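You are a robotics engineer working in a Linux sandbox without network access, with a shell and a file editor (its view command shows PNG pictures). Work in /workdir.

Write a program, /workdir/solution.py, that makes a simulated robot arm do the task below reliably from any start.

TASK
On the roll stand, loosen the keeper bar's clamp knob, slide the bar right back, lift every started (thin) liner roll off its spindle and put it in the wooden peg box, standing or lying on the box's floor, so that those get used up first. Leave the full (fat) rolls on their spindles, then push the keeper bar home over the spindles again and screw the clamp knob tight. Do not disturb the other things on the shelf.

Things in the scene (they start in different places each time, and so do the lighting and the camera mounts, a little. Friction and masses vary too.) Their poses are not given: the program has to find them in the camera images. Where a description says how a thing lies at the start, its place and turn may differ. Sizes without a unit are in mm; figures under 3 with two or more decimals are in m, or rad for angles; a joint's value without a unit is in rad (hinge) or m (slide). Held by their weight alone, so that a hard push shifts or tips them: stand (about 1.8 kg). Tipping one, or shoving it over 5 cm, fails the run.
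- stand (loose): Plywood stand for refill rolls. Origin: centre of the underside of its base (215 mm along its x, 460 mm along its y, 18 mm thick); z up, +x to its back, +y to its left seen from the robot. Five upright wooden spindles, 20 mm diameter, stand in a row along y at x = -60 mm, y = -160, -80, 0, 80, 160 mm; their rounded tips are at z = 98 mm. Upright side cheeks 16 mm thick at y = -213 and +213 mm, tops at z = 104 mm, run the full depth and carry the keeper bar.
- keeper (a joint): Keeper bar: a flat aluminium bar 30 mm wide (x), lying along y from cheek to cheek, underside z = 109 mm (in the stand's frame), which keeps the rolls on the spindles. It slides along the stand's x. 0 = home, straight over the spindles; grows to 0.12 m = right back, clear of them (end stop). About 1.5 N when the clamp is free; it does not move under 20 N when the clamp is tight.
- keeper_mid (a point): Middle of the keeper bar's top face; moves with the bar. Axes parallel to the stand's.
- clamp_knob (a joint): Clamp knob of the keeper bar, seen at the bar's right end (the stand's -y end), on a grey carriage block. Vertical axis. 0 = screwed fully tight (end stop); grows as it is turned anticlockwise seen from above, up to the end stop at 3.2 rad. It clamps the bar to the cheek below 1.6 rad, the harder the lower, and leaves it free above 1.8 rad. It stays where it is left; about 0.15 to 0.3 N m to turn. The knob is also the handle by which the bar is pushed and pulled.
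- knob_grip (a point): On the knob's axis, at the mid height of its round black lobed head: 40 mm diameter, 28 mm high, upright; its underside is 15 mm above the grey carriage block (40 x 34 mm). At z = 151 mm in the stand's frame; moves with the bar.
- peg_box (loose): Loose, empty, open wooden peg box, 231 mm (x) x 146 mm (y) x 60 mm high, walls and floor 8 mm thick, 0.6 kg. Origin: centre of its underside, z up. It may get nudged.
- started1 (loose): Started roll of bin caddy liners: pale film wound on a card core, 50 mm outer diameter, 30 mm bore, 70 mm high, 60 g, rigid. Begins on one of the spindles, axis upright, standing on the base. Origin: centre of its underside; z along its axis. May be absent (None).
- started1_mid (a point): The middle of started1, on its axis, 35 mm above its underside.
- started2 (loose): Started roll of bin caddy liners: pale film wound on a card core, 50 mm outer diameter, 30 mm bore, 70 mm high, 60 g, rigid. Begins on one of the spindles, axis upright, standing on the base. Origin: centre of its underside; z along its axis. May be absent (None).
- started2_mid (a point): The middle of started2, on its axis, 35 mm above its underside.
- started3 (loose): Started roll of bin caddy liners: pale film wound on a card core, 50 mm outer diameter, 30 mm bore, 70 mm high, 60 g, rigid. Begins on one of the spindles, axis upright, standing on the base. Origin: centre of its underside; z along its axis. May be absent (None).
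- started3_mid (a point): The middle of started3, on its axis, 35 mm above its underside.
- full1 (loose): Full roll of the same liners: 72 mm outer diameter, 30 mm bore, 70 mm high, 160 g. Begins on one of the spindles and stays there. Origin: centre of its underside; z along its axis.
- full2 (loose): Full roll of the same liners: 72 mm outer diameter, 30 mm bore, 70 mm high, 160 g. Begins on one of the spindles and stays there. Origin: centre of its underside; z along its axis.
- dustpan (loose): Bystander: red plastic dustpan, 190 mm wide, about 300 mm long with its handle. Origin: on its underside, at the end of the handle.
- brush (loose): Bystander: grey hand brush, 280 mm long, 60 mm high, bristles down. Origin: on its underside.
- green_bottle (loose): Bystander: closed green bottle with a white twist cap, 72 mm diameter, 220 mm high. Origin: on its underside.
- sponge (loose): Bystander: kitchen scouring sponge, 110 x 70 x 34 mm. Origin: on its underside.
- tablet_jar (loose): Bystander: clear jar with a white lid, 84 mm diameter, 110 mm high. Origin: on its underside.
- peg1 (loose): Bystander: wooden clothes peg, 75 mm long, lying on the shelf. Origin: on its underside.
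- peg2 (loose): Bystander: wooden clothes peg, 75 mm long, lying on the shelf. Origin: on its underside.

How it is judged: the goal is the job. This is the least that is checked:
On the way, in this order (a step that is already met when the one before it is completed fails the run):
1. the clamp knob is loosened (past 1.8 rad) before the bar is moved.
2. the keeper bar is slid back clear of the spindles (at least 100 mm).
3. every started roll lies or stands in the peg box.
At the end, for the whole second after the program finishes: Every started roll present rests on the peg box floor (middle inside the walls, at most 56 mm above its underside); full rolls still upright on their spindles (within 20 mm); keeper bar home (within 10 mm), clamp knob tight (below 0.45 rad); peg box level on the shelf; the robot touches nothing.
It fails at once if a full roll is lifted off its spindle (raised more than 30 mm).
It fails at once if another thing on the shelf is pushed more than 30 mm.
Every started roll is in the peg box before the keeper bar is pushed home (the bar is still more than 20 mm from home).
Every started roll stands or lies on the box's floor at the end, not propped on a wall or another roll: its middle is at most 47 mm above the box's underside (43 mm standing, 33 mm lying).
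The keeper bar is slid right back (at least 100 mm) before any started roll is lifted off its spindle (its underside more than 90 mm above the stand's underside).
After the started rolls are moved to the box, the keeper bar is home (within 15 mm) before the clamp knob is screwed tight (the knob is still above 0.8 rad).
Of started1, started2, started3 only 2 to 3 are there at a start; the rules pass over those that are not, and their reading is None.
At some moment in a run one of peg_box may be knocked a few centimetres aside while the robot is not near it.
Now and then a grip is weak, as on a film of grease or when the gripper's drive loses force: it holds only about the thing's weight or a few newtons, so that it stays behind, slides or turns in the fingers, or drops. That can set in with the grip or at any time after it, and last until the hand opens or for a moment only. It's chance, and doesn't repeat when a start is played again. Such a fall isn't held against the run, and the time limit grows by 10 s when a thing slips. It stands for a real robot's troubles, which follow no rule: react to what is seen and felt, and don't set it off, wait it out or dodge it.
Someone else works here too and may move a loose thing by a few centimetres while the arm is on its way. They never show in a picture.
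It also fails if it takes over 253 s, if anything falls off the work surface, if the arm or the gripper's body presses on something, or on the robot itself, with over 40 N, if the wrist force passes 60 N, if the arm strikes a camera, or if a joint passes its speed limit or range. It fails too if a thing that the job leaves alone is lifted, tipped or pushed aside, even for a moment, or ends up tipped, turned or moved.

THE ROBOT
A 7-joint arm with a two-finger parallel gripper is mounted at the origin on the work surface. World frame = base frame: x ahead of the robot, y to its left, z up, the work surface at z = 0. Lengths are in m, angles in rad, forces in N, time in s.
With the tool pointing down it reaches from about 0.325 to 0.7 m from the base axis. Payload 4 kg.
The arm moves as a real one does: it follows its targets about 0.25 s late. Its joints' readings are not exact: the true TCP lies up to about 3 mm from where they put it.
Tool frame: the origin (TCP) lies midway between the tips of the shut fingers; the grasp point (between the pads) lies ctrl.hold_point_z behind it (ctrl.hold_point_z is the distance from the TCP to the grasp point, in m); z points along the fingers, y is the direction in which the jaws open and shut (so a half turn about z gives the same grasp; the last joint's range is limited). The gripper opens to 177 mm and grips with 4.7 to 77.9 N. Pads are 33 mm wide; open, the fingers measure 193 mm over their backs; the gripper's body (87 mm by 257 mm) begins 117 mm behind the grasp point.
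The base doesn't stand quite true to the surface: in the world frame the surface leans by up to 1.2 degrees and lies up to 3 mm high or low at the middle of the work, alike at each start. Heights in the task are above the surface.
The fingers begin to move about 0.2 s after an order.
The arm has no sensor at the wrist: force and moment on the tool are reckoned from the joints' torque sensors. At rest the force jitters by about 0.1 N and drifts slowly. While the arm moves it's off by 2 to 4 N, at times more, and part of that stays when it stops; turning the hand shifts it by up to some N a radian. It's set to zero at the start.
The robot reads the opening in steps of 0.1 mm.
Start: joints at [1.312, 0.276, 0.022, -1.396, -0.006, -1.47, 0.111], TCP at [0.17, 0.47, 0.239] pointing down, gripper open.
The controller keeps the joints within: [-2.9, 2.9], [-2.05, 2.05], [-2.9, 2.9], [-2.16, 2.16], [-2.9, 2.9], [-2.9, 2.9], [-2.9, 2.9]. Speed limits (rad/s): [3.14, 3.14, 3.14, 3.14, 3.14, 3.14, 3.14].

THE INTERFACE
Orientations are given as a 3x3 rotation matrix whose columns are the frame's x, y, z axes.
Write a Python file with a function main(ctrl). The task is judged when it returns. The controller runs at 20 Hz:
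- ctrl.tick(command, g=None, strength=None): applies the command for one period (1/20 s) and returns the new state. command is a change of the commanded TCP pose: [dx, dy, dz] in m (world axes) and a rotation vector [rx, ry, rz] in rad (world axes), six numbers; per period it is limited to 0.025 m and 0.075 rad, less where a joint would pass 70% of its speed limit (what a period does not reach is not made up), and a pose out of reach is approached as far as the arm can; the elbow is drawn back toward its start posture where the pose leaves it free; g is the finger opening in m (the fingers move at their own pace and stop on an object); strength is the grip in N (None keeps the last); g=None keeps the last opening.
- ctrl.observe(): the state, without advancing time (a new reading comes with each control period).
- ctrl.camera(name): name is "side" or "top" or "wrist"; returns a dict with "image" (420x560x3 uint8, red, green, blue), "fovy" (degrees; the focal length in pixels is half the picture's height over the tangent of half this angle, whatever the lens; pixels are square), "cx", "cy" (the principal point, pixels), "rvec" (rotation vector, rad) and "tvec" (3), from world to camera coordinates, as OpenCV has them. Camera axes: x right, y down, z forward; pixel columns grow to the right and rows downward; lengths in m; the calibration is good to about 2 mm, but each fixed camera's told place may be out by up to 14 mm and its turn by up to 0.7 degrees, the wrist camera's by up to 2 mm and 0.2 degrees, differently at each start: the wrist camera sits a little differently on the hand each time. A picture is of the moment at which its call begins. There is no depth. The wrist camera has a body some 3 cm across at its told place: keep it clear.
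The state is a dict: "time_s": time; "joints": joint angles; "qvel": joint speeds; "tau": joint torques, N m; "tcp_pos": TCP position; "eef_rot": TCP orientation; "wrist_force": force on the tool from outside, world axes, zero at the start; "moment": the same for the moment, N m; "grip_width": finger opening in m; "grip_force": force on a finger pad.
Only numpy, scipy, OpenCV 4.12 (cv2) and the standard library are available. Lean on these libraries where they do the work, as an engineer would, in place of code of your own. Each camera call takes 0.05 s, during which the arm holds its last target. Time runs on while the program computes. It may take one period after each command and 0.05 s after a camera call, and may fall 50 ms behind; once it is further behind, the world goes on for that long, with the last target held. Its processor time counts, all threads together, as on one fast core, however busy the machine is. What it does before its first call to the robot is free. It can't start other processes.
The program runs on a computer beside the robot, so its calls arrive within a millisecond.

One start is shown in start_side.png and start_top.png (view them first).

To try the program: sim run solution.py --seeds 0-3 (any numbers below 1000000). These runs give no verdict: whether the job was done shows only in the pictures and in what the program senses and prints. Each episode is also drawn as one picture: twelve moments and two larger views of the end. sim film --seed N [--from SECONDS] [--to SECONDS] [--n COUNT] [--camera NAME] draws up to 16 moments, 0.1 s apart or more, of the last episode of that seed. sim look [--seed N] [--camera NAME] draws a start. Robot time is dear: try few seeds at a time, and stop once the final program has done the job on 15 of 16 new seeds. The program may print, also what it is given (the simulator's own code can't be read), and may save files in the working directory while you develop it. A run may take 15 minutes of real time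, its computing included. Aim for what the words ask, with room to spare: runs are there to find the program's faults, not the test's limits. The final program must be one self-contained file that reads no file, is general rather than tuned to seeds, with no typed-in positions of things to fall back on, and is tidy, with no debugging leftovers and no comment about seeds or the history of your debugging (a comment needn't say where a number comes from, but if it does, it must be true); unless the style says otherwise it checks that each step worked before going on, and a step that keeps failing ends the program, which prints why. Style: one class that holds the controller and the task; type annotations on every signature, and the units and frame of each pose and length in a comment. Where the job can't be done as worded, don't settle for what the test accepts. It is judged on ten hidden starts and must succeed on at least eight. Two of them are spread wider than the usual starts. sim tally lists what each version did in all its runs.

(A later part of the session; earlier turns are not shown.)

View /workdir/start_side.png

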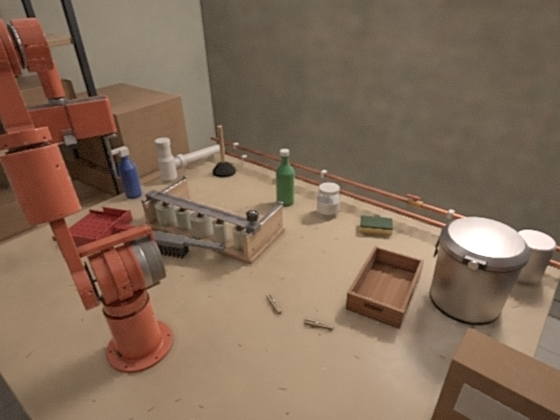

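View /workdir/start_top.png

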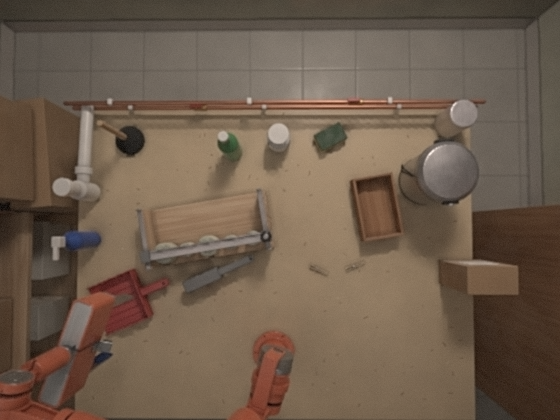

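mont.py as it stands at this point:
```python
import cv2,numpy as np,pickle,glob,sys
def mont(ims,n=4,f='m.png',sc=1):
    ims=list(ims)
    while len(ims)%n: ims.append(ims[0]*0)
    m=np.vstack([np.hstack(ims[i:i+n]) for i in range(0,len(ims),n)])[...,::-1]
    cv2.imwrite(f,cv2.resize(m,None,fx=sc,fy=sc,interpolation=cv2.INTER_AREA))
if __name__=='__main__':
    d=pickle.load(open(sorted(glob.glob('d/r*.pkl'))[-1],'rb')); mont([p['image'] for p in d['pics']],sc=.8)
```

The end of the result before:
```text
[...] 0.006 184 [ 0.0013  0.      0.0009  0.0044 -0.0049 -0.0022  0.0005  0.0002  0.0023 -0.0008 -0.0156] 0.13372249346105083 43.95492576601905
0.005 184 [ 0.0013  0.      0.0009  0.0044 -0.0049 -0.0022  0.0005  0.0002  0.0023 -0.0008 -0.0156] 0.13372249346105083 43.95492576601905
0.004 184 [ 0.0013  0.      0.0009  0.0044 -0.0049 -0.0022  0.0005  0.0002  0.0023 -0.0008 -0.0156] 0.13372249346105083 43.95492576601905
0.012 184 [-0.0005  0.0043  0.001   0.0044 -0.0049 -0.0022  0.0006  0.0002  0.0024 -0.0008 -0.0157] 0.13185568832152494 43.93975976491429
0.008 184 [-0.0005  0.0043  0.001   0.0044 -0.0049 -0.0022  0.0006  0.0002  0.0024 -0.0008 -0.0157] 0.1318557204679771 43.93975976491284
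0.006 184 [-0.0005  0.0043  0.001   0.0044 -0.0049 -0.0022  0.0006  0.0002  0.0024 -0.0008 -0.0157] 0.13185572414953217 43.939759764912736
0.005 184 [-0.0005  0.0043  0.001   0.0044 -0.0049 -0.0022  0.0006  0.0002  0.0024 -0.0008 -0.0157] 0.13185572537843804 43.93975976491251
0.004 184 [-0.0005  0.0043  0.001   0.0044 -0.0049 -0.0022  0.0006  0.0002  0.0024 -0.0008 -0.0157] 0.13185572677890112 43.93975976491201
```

```bash
cd /workdir; cat > a2.py <<'E'
exec(open('ba.py').read().split('for usek2')[0])
from mont import mont
x=np.array([0,0,0.0009,0.0044,-0.0049,-0.0022,0.0005,0.0002,0.0023,-0.0008,-0.0156])
Rc=[R.T@Ro.from_rotvec(x[2:5]).as_matrix() for R in Rs]; Cc=[c+R.T@x[5:8] for R,c in zip(Rs,C)]
def proj(i,X):
    q=(X-Cc[i])@Rc[i]; return np.stack([cx+f*q[...,0]/q[...,2],cy+f*q[...,1]/q[...,2]],-1)
def tri(l):
    A=0;b=0
    for i,(u,v) in l:
        r=Rc[i]@[(u-cx)/f,(v-cy)/f,1];r/=np.linalg.norm(r);M=np.eye(3)-np.outer(r,r);A=A+M;b=b+M@Cc[i]
    return np.linalg.solve(A,b)
l=[]
for i,(u,v) in {0:(396,156),2:(1197-896,191),3:(1488-1344,176),4:(222,470-336),5:(709-448,549-336),6:(1126-896,639-336),8:(293,735-672)}.items():
    u/=.8;v/=.8; g=P[i]['image'][...,1]; u=int(u);v=int(v); w=g[v-18:v+19,u-18:u+19]
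    n,lab,st,ce=cv2.connectedComponentsWithStats((w>(int(w[18,18])+65)/2).astype(np.uint8),connectivity=4); k=lab[18,18]; l.append((i,ce[k]+[u-18,v-18])); print(st[k],np.sqrt(st[k,4]/np.pi))
K=tri(l); print(K,[ (proj(i,K)-uv).round(1) for i,uv in l], 'height',K[2]-(x[8]+x[9]*(K[0]-.5)+x[10]*K[1]), [((K-Cc[i])@Rc[i])[2]/f for i,_ in l])
n=np.array([-x[9],-x[10],1]);n/=np.linalg.norm(n); yaw=-0.105
ex=np.array([np.cos(yaw),np.sin(yaw),0]);ex-=n*(n@ex);Rst=np.c_[ex,np.cross(n,ex),n]
O=K-Rst@[-.06,-.213,.166]
def ortho(i,z,xr,yr,s):
    X,Y=np.meshgrid(np.arange(xr[1],xr[0],-s),np.arange(yr[1],yr[0],-s),indexing='ij')
    uv=proj(i,np.stack([X,Y,X*0+z],-1)@Rst.T+O).astype(np.float32); im=cv2.remap(P[i]['image'],uv[...,0],uv[...,1],cv2.INTER_CUBIC)
    for v in np.arange(-.3,.3,.02):
        r=int(round((xr[1]-v)/s));c=int(round((yr[1]-v)/s))
        if 0<=r<im.shape[0]: im[r,::4]=(255,0,0);cv2.putText(im,'%d'%round(v*1000),(0,r),0,.4,(255,255,0))
        if 0<=c<im.shape[1]: im[::4,c]=(255,0,0);cv2.putText(im,'%d'%round(v*1000),(c,10),0,.4,(255,255,0))
    return im
mont([ortho(0,.108,(-.13,.13),(-.26,.26),.0003),ortho(1,.108,(-.13,.13),(-.26,.26),.0003)],1)
mont([ortho(i,z,(-.13,-.01),(-.27,-.15),.00025) for z in (.108,.122,.165) for i in (3,4,5)],3,'m2.png')
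E
python3 a2.py
```

View /workdir/m.png

View /workdir/m2.png

```text
207
[ 10  10  17  16 206] 8.097643889049511
[  9  15  23  22 388] 11.11324596323283
[  3   5  27  27 578] 13.564037533648712
[  3   8  29  27 612] 13.957279475043833
[  5   7  26  25 523] 12.902560616952067
[ 11  15  17  15 191] 7.797255174810172
[  8   7  22  22 375] 10.925484305920792
[ 0.5456 -0.0834  0.1686] [array([-0.1, -0.2]), array([0.1, 0.3]), array([-0.3, -0.3]), array([-0. ,  0.2]), array([-0.3,  0.1]), array([0. , 0.1]), array([-0.2, -0.2])] height 0.16499652938428225 [np.float64(0.0009723381980739646), np.float64(0.000702763100216611), np.float64(0.000579916588331436), np.float64(0.0005655658974156039), np.float64(0.0005951957935814827), np.float64(0.0009576105577459952), np.float64(0.0007477021174131136)]
```

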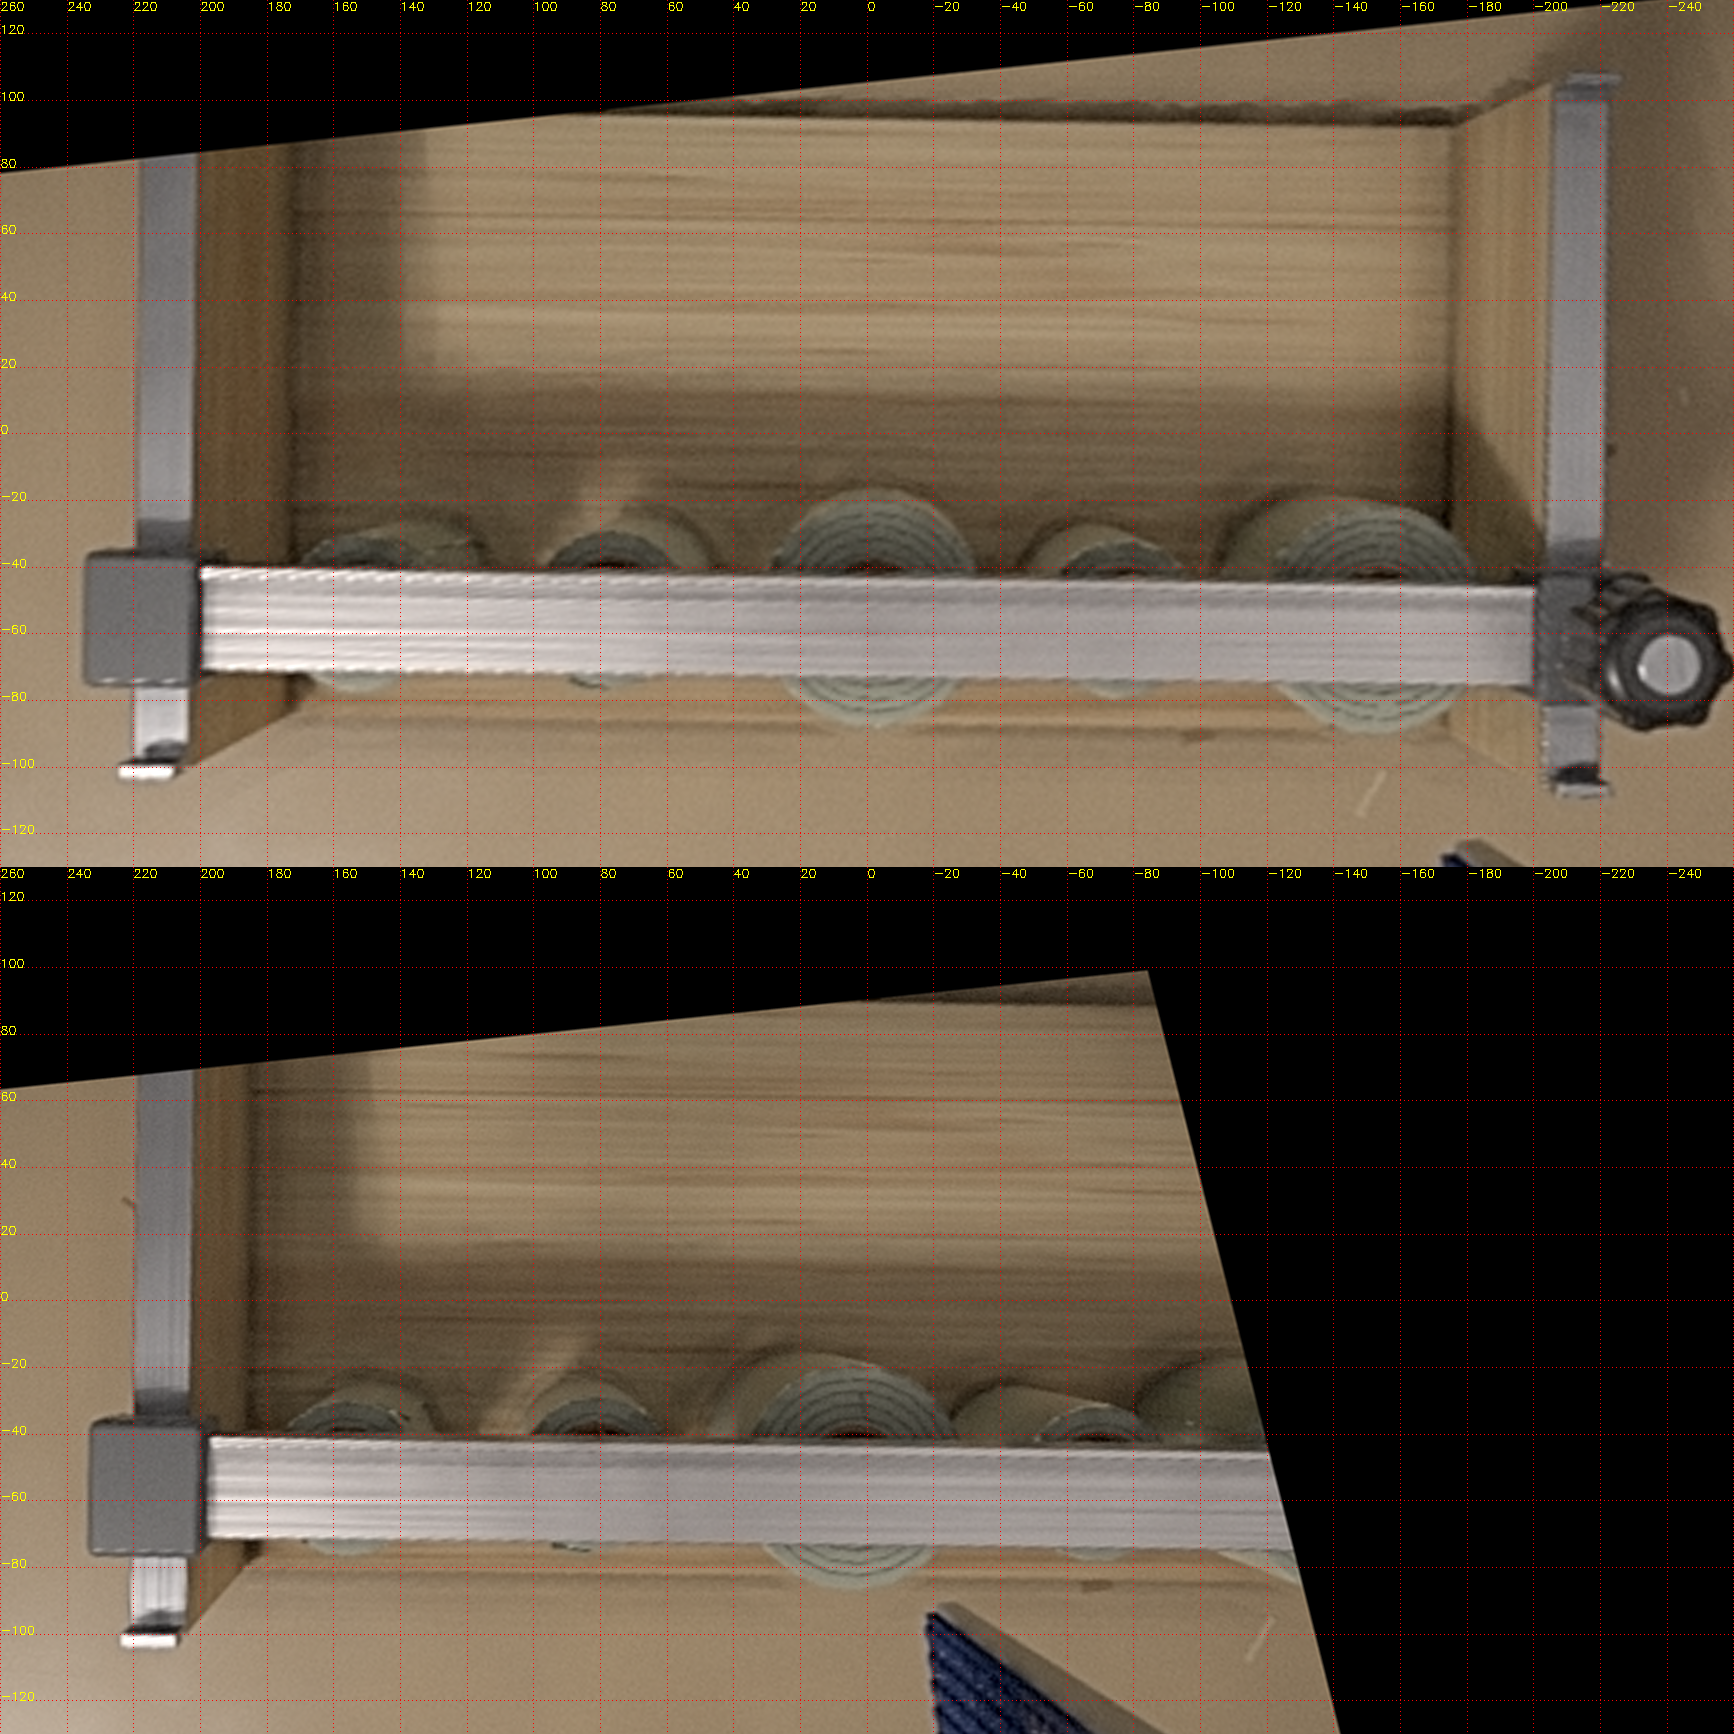

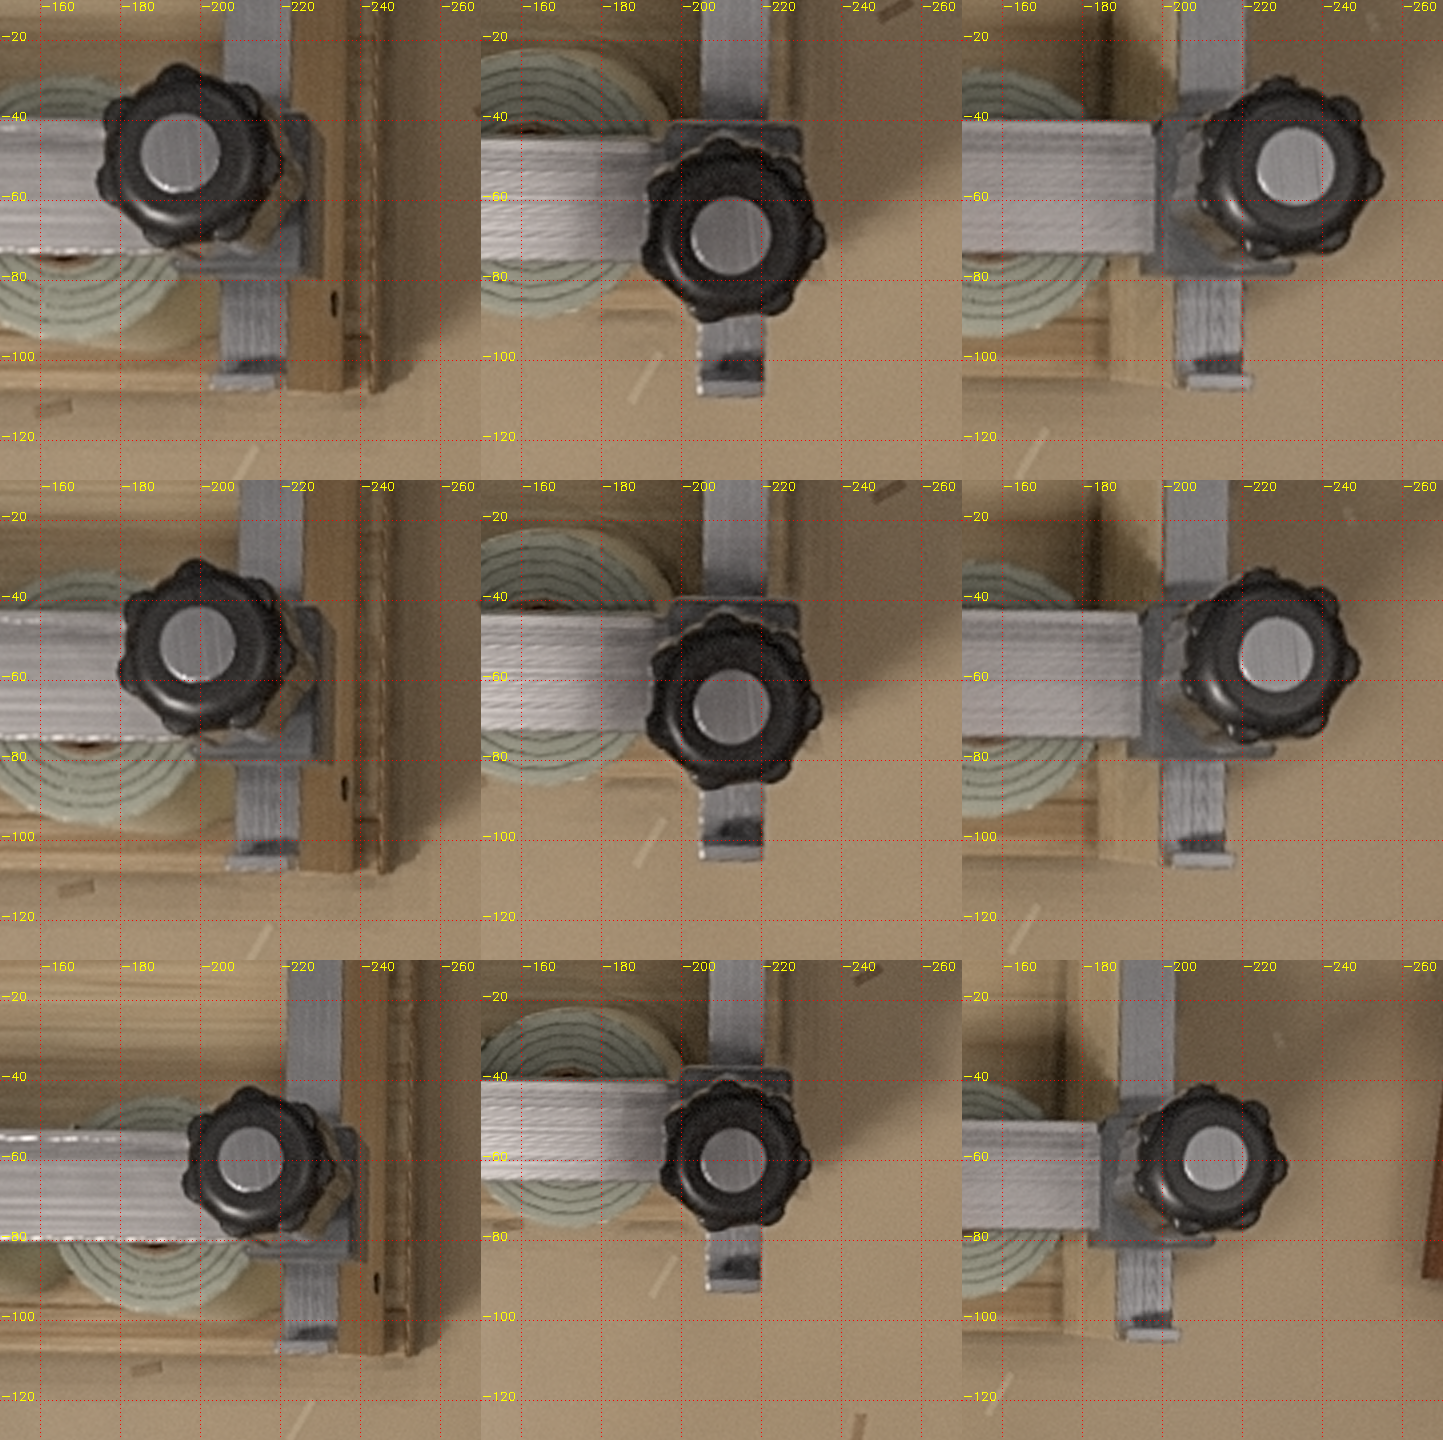

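```bash
cd /workdir; cat lib0.py > p3.py; cat >> p3.py <<'E'
def main(ctrl):
    np.set_printoptions(precision=3,suppress=True,linewidth=170)
    a=A(ctrl)
    K=np.array([0.5456,-0.0834,0.1686]); yaw=-.118; ex=np.array([np.cos(yaw),np.sin(yaw),0.001]); ey=np.array([-np.sin(yaw),np.cos(yaw),-.0156]); ez=np.array([0,0,1.])
    def sync(): a.p=np.array(a.s['tcp_pos']); a.R=np.array(a.s['eef_rot'])
    def go(p,w,**k):
        a.move(p,down(w),**k); sync(); a.move(p,down(w),wait=8)
    def pr(t): s=a.s; print(t,'%.2f'%s['time_s'],'j7 %.3f tau %.3f'%(s['joints'][6],s['tau'][6]),(s['tcp_pos']-a.p)*1e3,s['wrist_force'],s['moment'],'%.4f %.1f'%(s['grip_width'],s['grip_force']))
    a.move([0.25,0.42,0.3],down(1.0),wait=0)
    go(K+[0,0,.04],-1.75,g=.07); a.pic('wrist')
    go(K+[0,0,-.024],-1.75,v=.08); a.pic('wrist'); pr('pre')
    for i in range(6): a.wait(4,0.,20); pr('close')
    w=-1.75
    def turn(w,d,rate,stop):
        hist=[]
        for i in range(int(abs(d)/rate*20)):
            w+=np.sign(d)*rate/20; a.step(a.p,down(w)); t=a.s['tau'][6]
            if i%5==0: pr('w %.2f'%w)
            if i%40==0: a.pic('wrist')
            if stop and abs(t)>stop: pr('STOP'); break
        return w
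    w=turn(w,2.7,.6,0); w=turn(w,.8,.2,.65)
    for i in range(5): a.wait(1); pr('after')
    w-=.3; a.move(a.p,down(w)); pr('back')
    p0=a.p.copy()
    for i in range(1,83):
        a.step(p0+ex*.0015*i,a.R)
        if i%4==0: pr('slide %d'%i)
    for i in range(4): a.wait(3); pr('end')
    a.wait(15,.07); pr('open')
    a.move(a.p+[0,0,.07],a.R,g=.177)
    O=K-(-.06*ex-.213*ey+.165*ez)
    go(O+.0*ex+.38*ez,yaw); a.pic('wrist')
    go(O-.06*ex+.27*ez,yaw); a.pic('wrist')
    S=O-.06*ex-.08*ey
    go(S+.14*ez,yaw+1.57,g=.075); a.pic('wrist')
    go(S+.052*ez,yaw+1.57,v=.08); a.pic('wrist'); pr('pre')
    for i in range(6): a.wait(4,0.,20); pr('close')
    a.pic('wrist')
    for i in range(50):
        a.step(a.p+[0,0,.002],a.R)
        if i%5==0: pr('lift')
    a.wait(10); pr('up'); a.pic('wrist'); a.pic('side')
    a.move([.58,-.3,.2],a.R); a.pic('wrist');a.pic('top')
    a.save()
E
sim run p3.py --seeds 0; python3 mont.py
```

View /workdir/m.png

```text
seed 0: stopped at 36.74 s: the force at the wrist passed 60 N (36.74 s)
  peaks (forces smoothed over 0.04 s; joint_speed as a share of its limit): {'wrist_N': 60.14, 'joint_speed': 0.59}
  printed:
    pre 9.70 j7 1.679 tau -0.274 [0.029 0.004 0.525] [-1.915 -8.97  -0.433] [-1.536  0.353 -0.428] 0.0700 0.0
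    close 9.95 j7 1.681 tau -0.300 [0.011 0.015 0.623] [-1.812 -9.051 -0.227] [-1.576  0.333 -0.436] 0.0700 0.0
    close 10.15 j7 1.683 tau -0.265 [ 0.434 -0.047  0.657] [ 1.89  -9.479 -0.26 ] [-1.45   0.805 -0.429] 0.0396 19.6
    close 10.35 j7 1.685 tau -0.248 [ 0.382 -0.04   0.66 ] [-1.396 -8.959 -0.049] [-1.542  0.32  -0.428] 0.0396 20.0
    close 10.55 j7 1.686 tau -0.270 [ 0.381 -0.039  0.66 ] [-1.349 -8.84   0.021] [-1.552  0.334 -0.419] 0.0396 20.0
    close 10.75 j7 1.688 tau -0.245 [ 0.38  -0.036  0.656] [-1.547 -8.85   0.077] [-1.549  0.332 -0.429] 0.0396 20.0
    close 10.95 j7 1.689 tau -0.236 [ 0.384 -0.036  0.657] [-1.416 -8.927  0.196] [-1.558  0.319 -0.421] 0.0396 20.0
    w -1.72 11.00 j7 1.689 tau -0.283 [ 0.386 -0.043  0.657] [-1.275 -8.912  0.082] [-1.55   0.315 -0.422] 0.0396 20.0
    w -1.57 11.30 j7 1.636 tau -0.815 [ 0.375 -0.051  0.643] [-2.221 -8.645 -0.419] [-1.486  0.542 -0.638] 0.0396 20.0
    w -1.42 11.55 j7 1.516 tau -0.735 [ 0.353 -0.072  0.612] [-0.072 -7.559 -0.311] [-1.344  0.249 -0.574] 0.0396 20.0
    w -1.27 11.80 j7 1.378 tau -0.723 [ 0.331 -0.097  0.575] [ 1.79  -7.768 -0.545] [-1.407  0.02  -0.57 ] 0.0396 20.0
    w -1.12 12.05 j7 1.237 tau -0.780 [ 0.316 -0.136  0.536] [ 1.392 -8.122 -1.127] [-1.544  0.123 -0.588] 0.0396 20.0
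    w -0.97 12.30 j7 1.095 tau -0.721 [ 0.306 -0.18   0.5  ] [ 1.431 -6.545 -0.712] [-1.371  0.154 -0.507] 0.0396 20.1
    w -0.82 12.55 j7 0.952 tau -0.751 [ 0.304 -0.22   0.461] [ 3.473 -6.572 -0.319] [-1.458 -0.176 -0.535] 0.0396 20.1
    w -0.67 12.80 j7 0.808 tau -0.684 [ 0.318 -0.263  0.417] [ 4.328 -5.28  -1.083] [-1.362 -0.299 -0.488] 0.0396 20.1
    w -0.52 13.05 j7 0.663 tau -0.686 [ 0.336 -0.309  0.379] [ 4.218 -5.977 -0.792] [-1.549 -0.318 -0.512] 0.0396 20.1
    w -0.37 13.35 j7 0.509 tau -0.585 [ 0.369 -0.347  0.334] [ 2.471 -5.372 -0.763] [-1.536 -0.061 -0.413] 0.0396 20.1
    w -0.22 13.60 j7 0.372 tau -0.604 [ 0.399 -0.371  0.296] [ 3.753 -4.762 -1.064] [-1.485 -0.354 -0.433] 0.0396 20.1
    w -0.07 13.85 j7 0.227 tau -0.518 [ 0.436 -0.387  0.261] [ 3.242 -3.198 -0.622] [-1.256 -0.344 -0.358] 0.0396 20.1
    w 0.08 14.10 j7 0.081 tau -0.493 [ 0.487 -0.394  0.269] [ 2.682 -2.679 -1.189] [-1.222 -0.321 -0.33 ] 0.0396 20.1
    w 0.23 14.35 j7 -0.066 tau -0.491 [ 0.526 -0.392  0.27 ] [ 2.946 -2.215 -1.948] [-1.151 -0.42  -0.314] 0.0396 20.1
    w 0.38 14.60 j7 -0.213 tau -0.466 [ 0.559 -0.376  0.271] [ 2.301 -2.238 -2.199] [-1.183 -0.387 -0.281] 0.0396 20.1
    w 0.53 14.85 j7 -0.360 tau -0.439 [ 0.559 -0.338  0.311] [ 2.22  -1.424 -1.852] [-0.857 -0.447 -0.271] 0.0396 20.1
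    w 0.68 15.10 j7 -0.507 tau -0.367 [ 0.577 -0.313  0.307] [ 0.974 -0.4   -1.011] [-0.615 -0.242 -0.199] 0.0396 20.1
    w 0.83 15.40 j7 -0.664 tau -0.307 [ 0.589 -0.284  0.313] [ 0.528 -0.467 -2.283] [-0.579 -0.236 -0.191] 0.0396 20.1
    w 0.96 15.65 j7 -0.804 tau -0.398 [ 0.588 -0.228  0.302] [ 1.896  0.273 -2.266] [-0.323 -0.432 -0.238] 0.0396 20.0
    w 1.01 15.95 j7 -0.923 tau -0.328 [ 0.573 -0.213  0.296] [-0.217  1.942 -1.594] [ 0.03  -0.048 -0.185] 0.0396 20.0
    w 1.06 16.20 j7 -0.982 tau -0.322 [ 0.353 -0.18   0.339] [ 4.02   0.517 -4.404] [-0.206 -1.1   -0.173] 0.0396 20.0
    w 1.11 16.45 j7 -1.036 tau -0.354 [-1.038  0.013  0.452] [  2.419   0.619 -10.308] [-0.237 -0.781 -0.189] 0.0396 20.0
    w 1.16 16.70 j7 -1.090 tau -0.360 [-1.005  0.022  0.439] [-0.1    1.378 -9.89 ] [-0.097 -0.235 -0.181] 0.0396 20.0
    w 1.21 16.95 j7 -1.143 tau -0.341 [-0.99   0.031  0.439] [ -0.323  -0.078 -10.108] [-0.343 -0.143 -0.14 ] 0.0396 20.0
    w 1.26 17.20 j7 -1.195 tau -0.296 [-0.997  0.042  0.453] [-0.831  0.725 -9.944] [-0.145 -0.034 -0.16 ] 0.0396 20.0
    w 1.31 17.45 j7 -1.248 tau -0.246 [-1.004  0.051  0.458] [ -1.556  -0.874 -10.784] [-0.442  0.083 -0.067] 0.0396 20.0
    w 1.36 17.70 j7 -1.300 tau -0.278 [-0.769 -0.048  0.471] [ -2.35    0.289 -12.089] [-0.25   0.264 -0.109] 0.0396 20.0
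    STOP 17.80 j7 -1.318 tau -0.697 [ 0.257 -0.414  0.516] [ -2.032   0.938 -11.674] [-0.128  0.316 -0.48 ] 0.0396 20.0
    after 17.85 j7 -1.327 tau -0.586 [ 1.304 -0.826  0.534] [ -0.084   0.764 -12.966] [ 0.001 -0.035 -0.435] 0.0396 20.0
    after 17.90 j7 -1.335 tau -0.912 [ 1.488 -0.818  0.564] [ -0.01    1.014 -13.449] [-0.16  -0.015 -0.65 ] 0.0396 20.0
    after 17.95 j7 -1.343 tau -0.499 [ 1.47 -0.89  0.57] [  0.094   0.847 -11.824] [ 0.054 -0.077 -0.3  ] 0.0396 20.0
    after 18.00 j7 -1.347 tau -0.877 [ 1.478 -0.873  0.588] [  0.263   0.437 -11.796] [-0.108 -0.042 -0.684] 0.0396 20.0
    after 18.05 j7 -1.352 tau -0.862 [ 1.452 -0.945  0.598] [  1.044   0.718 -11.883] [-0.015 -0.179 -0.65 ] 0.0396 20.0
    back 19.15 j7 -1.100 tau 0.275 [-0.21  -0.396  0.578] [  0.822  -3.006 -12.425] [-0.956 -0.283  0.126] 0.0396 20.0
    slide 4 19.35 j7 -1.097 tau 0.332 [-6.302  0.413  0.578] [ -0.409  -2.682 -13.204] [-0.984 -0.229  0.154] 0.0396 20.0
    slide 8 19.55 j7 -1.097 tau 0.344 [-7.375  0.764  0.563] [ -1.423  -1.172 -11.517] [-0.62   0.12   0.112] 0.0396 20.0
    slide 12 19.75 j7 -1.096 tau 0.328 [-7.134  1.466  0.546] [ -2.396  -1.2   -10.801] [-0.589  0.329  0.156] 0.0396 20.0
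    slide 16 19.95 j7 -1.096 tau 0.356 [-6.848  2.384  0.526] [ -3.053  -1.681 -10.626] [-0.709  0.444  0.18 ] 0.0396 20.0
    slide 20 20.15 j7 -1.096 tau 0.266 [-6.75   2.668  0.519] [ -2.255   1.111 -10.473] [-0.056  0.34   0.142] 0.0396 20.0
    slide 24 20.35 j7 -1.096 tau 0.367 [-6.816  2.393  0.532] [ -2.537   0.289 -11.125] [-0.169  0.362  0.209] 0.0396 20.0
    slide 28 20.55 j7 -1.096 tau 0.286 [-6.994  1.464  0.55 ] [ -0.888   0.23  -11.978] [-0.168  0.061  0.146] 0.0396 20.0
    slide 32 20.75 j7 -1.096 tau 0.315 [-7.094  0.621  0.577] [ -1.793   0.577 -11.08 ] [-0.102  0.273  0.144] 0.0396 20.0
    slide 36 20.95 j7 -1.096 tau 0.331 [-7.067  0.441  0.584] [ -2.475   0.262 -12.363] [-0.241  0.338  0.171] 0.0396 20.0
    slide 40 21.15 j7 -1.095 tau 0.351 [-7.025  0.532  0.586] [ -2.197  -0.314 -11.66 ] [-0.325  0.339  0.185] 0.0396 20.0
    slide 44 21.35 j7 -1.095 tau 0.356 [-6.989  0.725  0.585] [ -2.636   0.118 -10.985] [-0.21   0.416  0.175] 0.0396 20.0
    slide 48 21.55 j7 -1.094 tau 0.342 [-6.953  0.909  0.586] [ -1.945   0.849 -12.671] [-0.168  0.197  0.132] 0.0396 20.0
    slide 52 21.75 j7 -1.093 tau 0.288 [-6.943  1.02   0.581] [ -1.531   1.6   -12.664] [-0.041  0.141  0.104] 0.0396 20.0
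    slide 56 21.95 j7 -1.092 tau 0.326 [-7.109  1.304  0.579] [ -2.762   1.075 -11.586] [-0.015  0.398  0.159] 0.0396 20.0
    slide 60 22.15 j7 -1.091 tau 0.230 [-6.861  2.212  0.572] [ -2.638   1.343 -11.818] [0.047 0.376 0.063] 0.0396 20.0
    slide 64 22.35 j7 -1.090 tau 0.111 [-6.697  3.102  0.556] [ -2.506   2.517 -11.362] [0.307 0.384 0.008] 0.0396 20.0
    slide 68 22.55 j7 -1.091 tau 0.263 [-6.73   2.9    0.554] [ -2.411   3.477 -11.62 ] [0.596 0.345 0.159] 0.0396 20.0
    slide 72 22.75 j7 -1.090 tau 0.319 [-6.848  1.952  0.571] [ -1.942   3.95  -12.097] [0.69  0.278 0.143] 0.0396 20.0
    slide 76 22.95 j7 -1.089 tau 0.322 [-6.96   1.15   0.584] [ -2.435   4.04  -10.799] [0.759 0.41  0.155] 0.0396 20.0
    slide 80 23.15 j7 -1.088 tau 0.348 [-6.938  1.186  0.587] [ -2.46    3.455 -11.545] [0.648 0.396 0.187] 0.0396 20.0
    end 23.40 j7 -1.086 tau 0.348 [-2.759  0.64   0.592] [ -2.652   4.365 -10.919] [0.851 0.46  0.175] 0.0396 20.0
    end 23.55 j7 -1.086 tau 0.306 [-0.801  0.5    0.591] [ -2.548   4.651 -10.486] [0.915 0.435 0.164] 0.0396 20.0
    end 23.70 j7 -1.086 tau 0.337 [-0.214  0.191  0.598] [ -2.889   3.835 -10.65 ] [0.78  0.49  0.203] 0.0396 20.0
    end 23.85 j7 -1.086 tau 0.381 [-0.034  0.007  0.603] [ -2.751   3.829 -11.241] [0.758 0.449 0.191] 0.0396 20.0
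    open 24.60 j7 -1.085 tau -0.194 [ 2.429 -4.052  3.607] [0.353 0.357 0.4  ] [ 0.065 -0.036 -0.016] 0.0700 0.0
seed 0 drawn, picture: /workdir/pics/film_6_0.png
1 run
```

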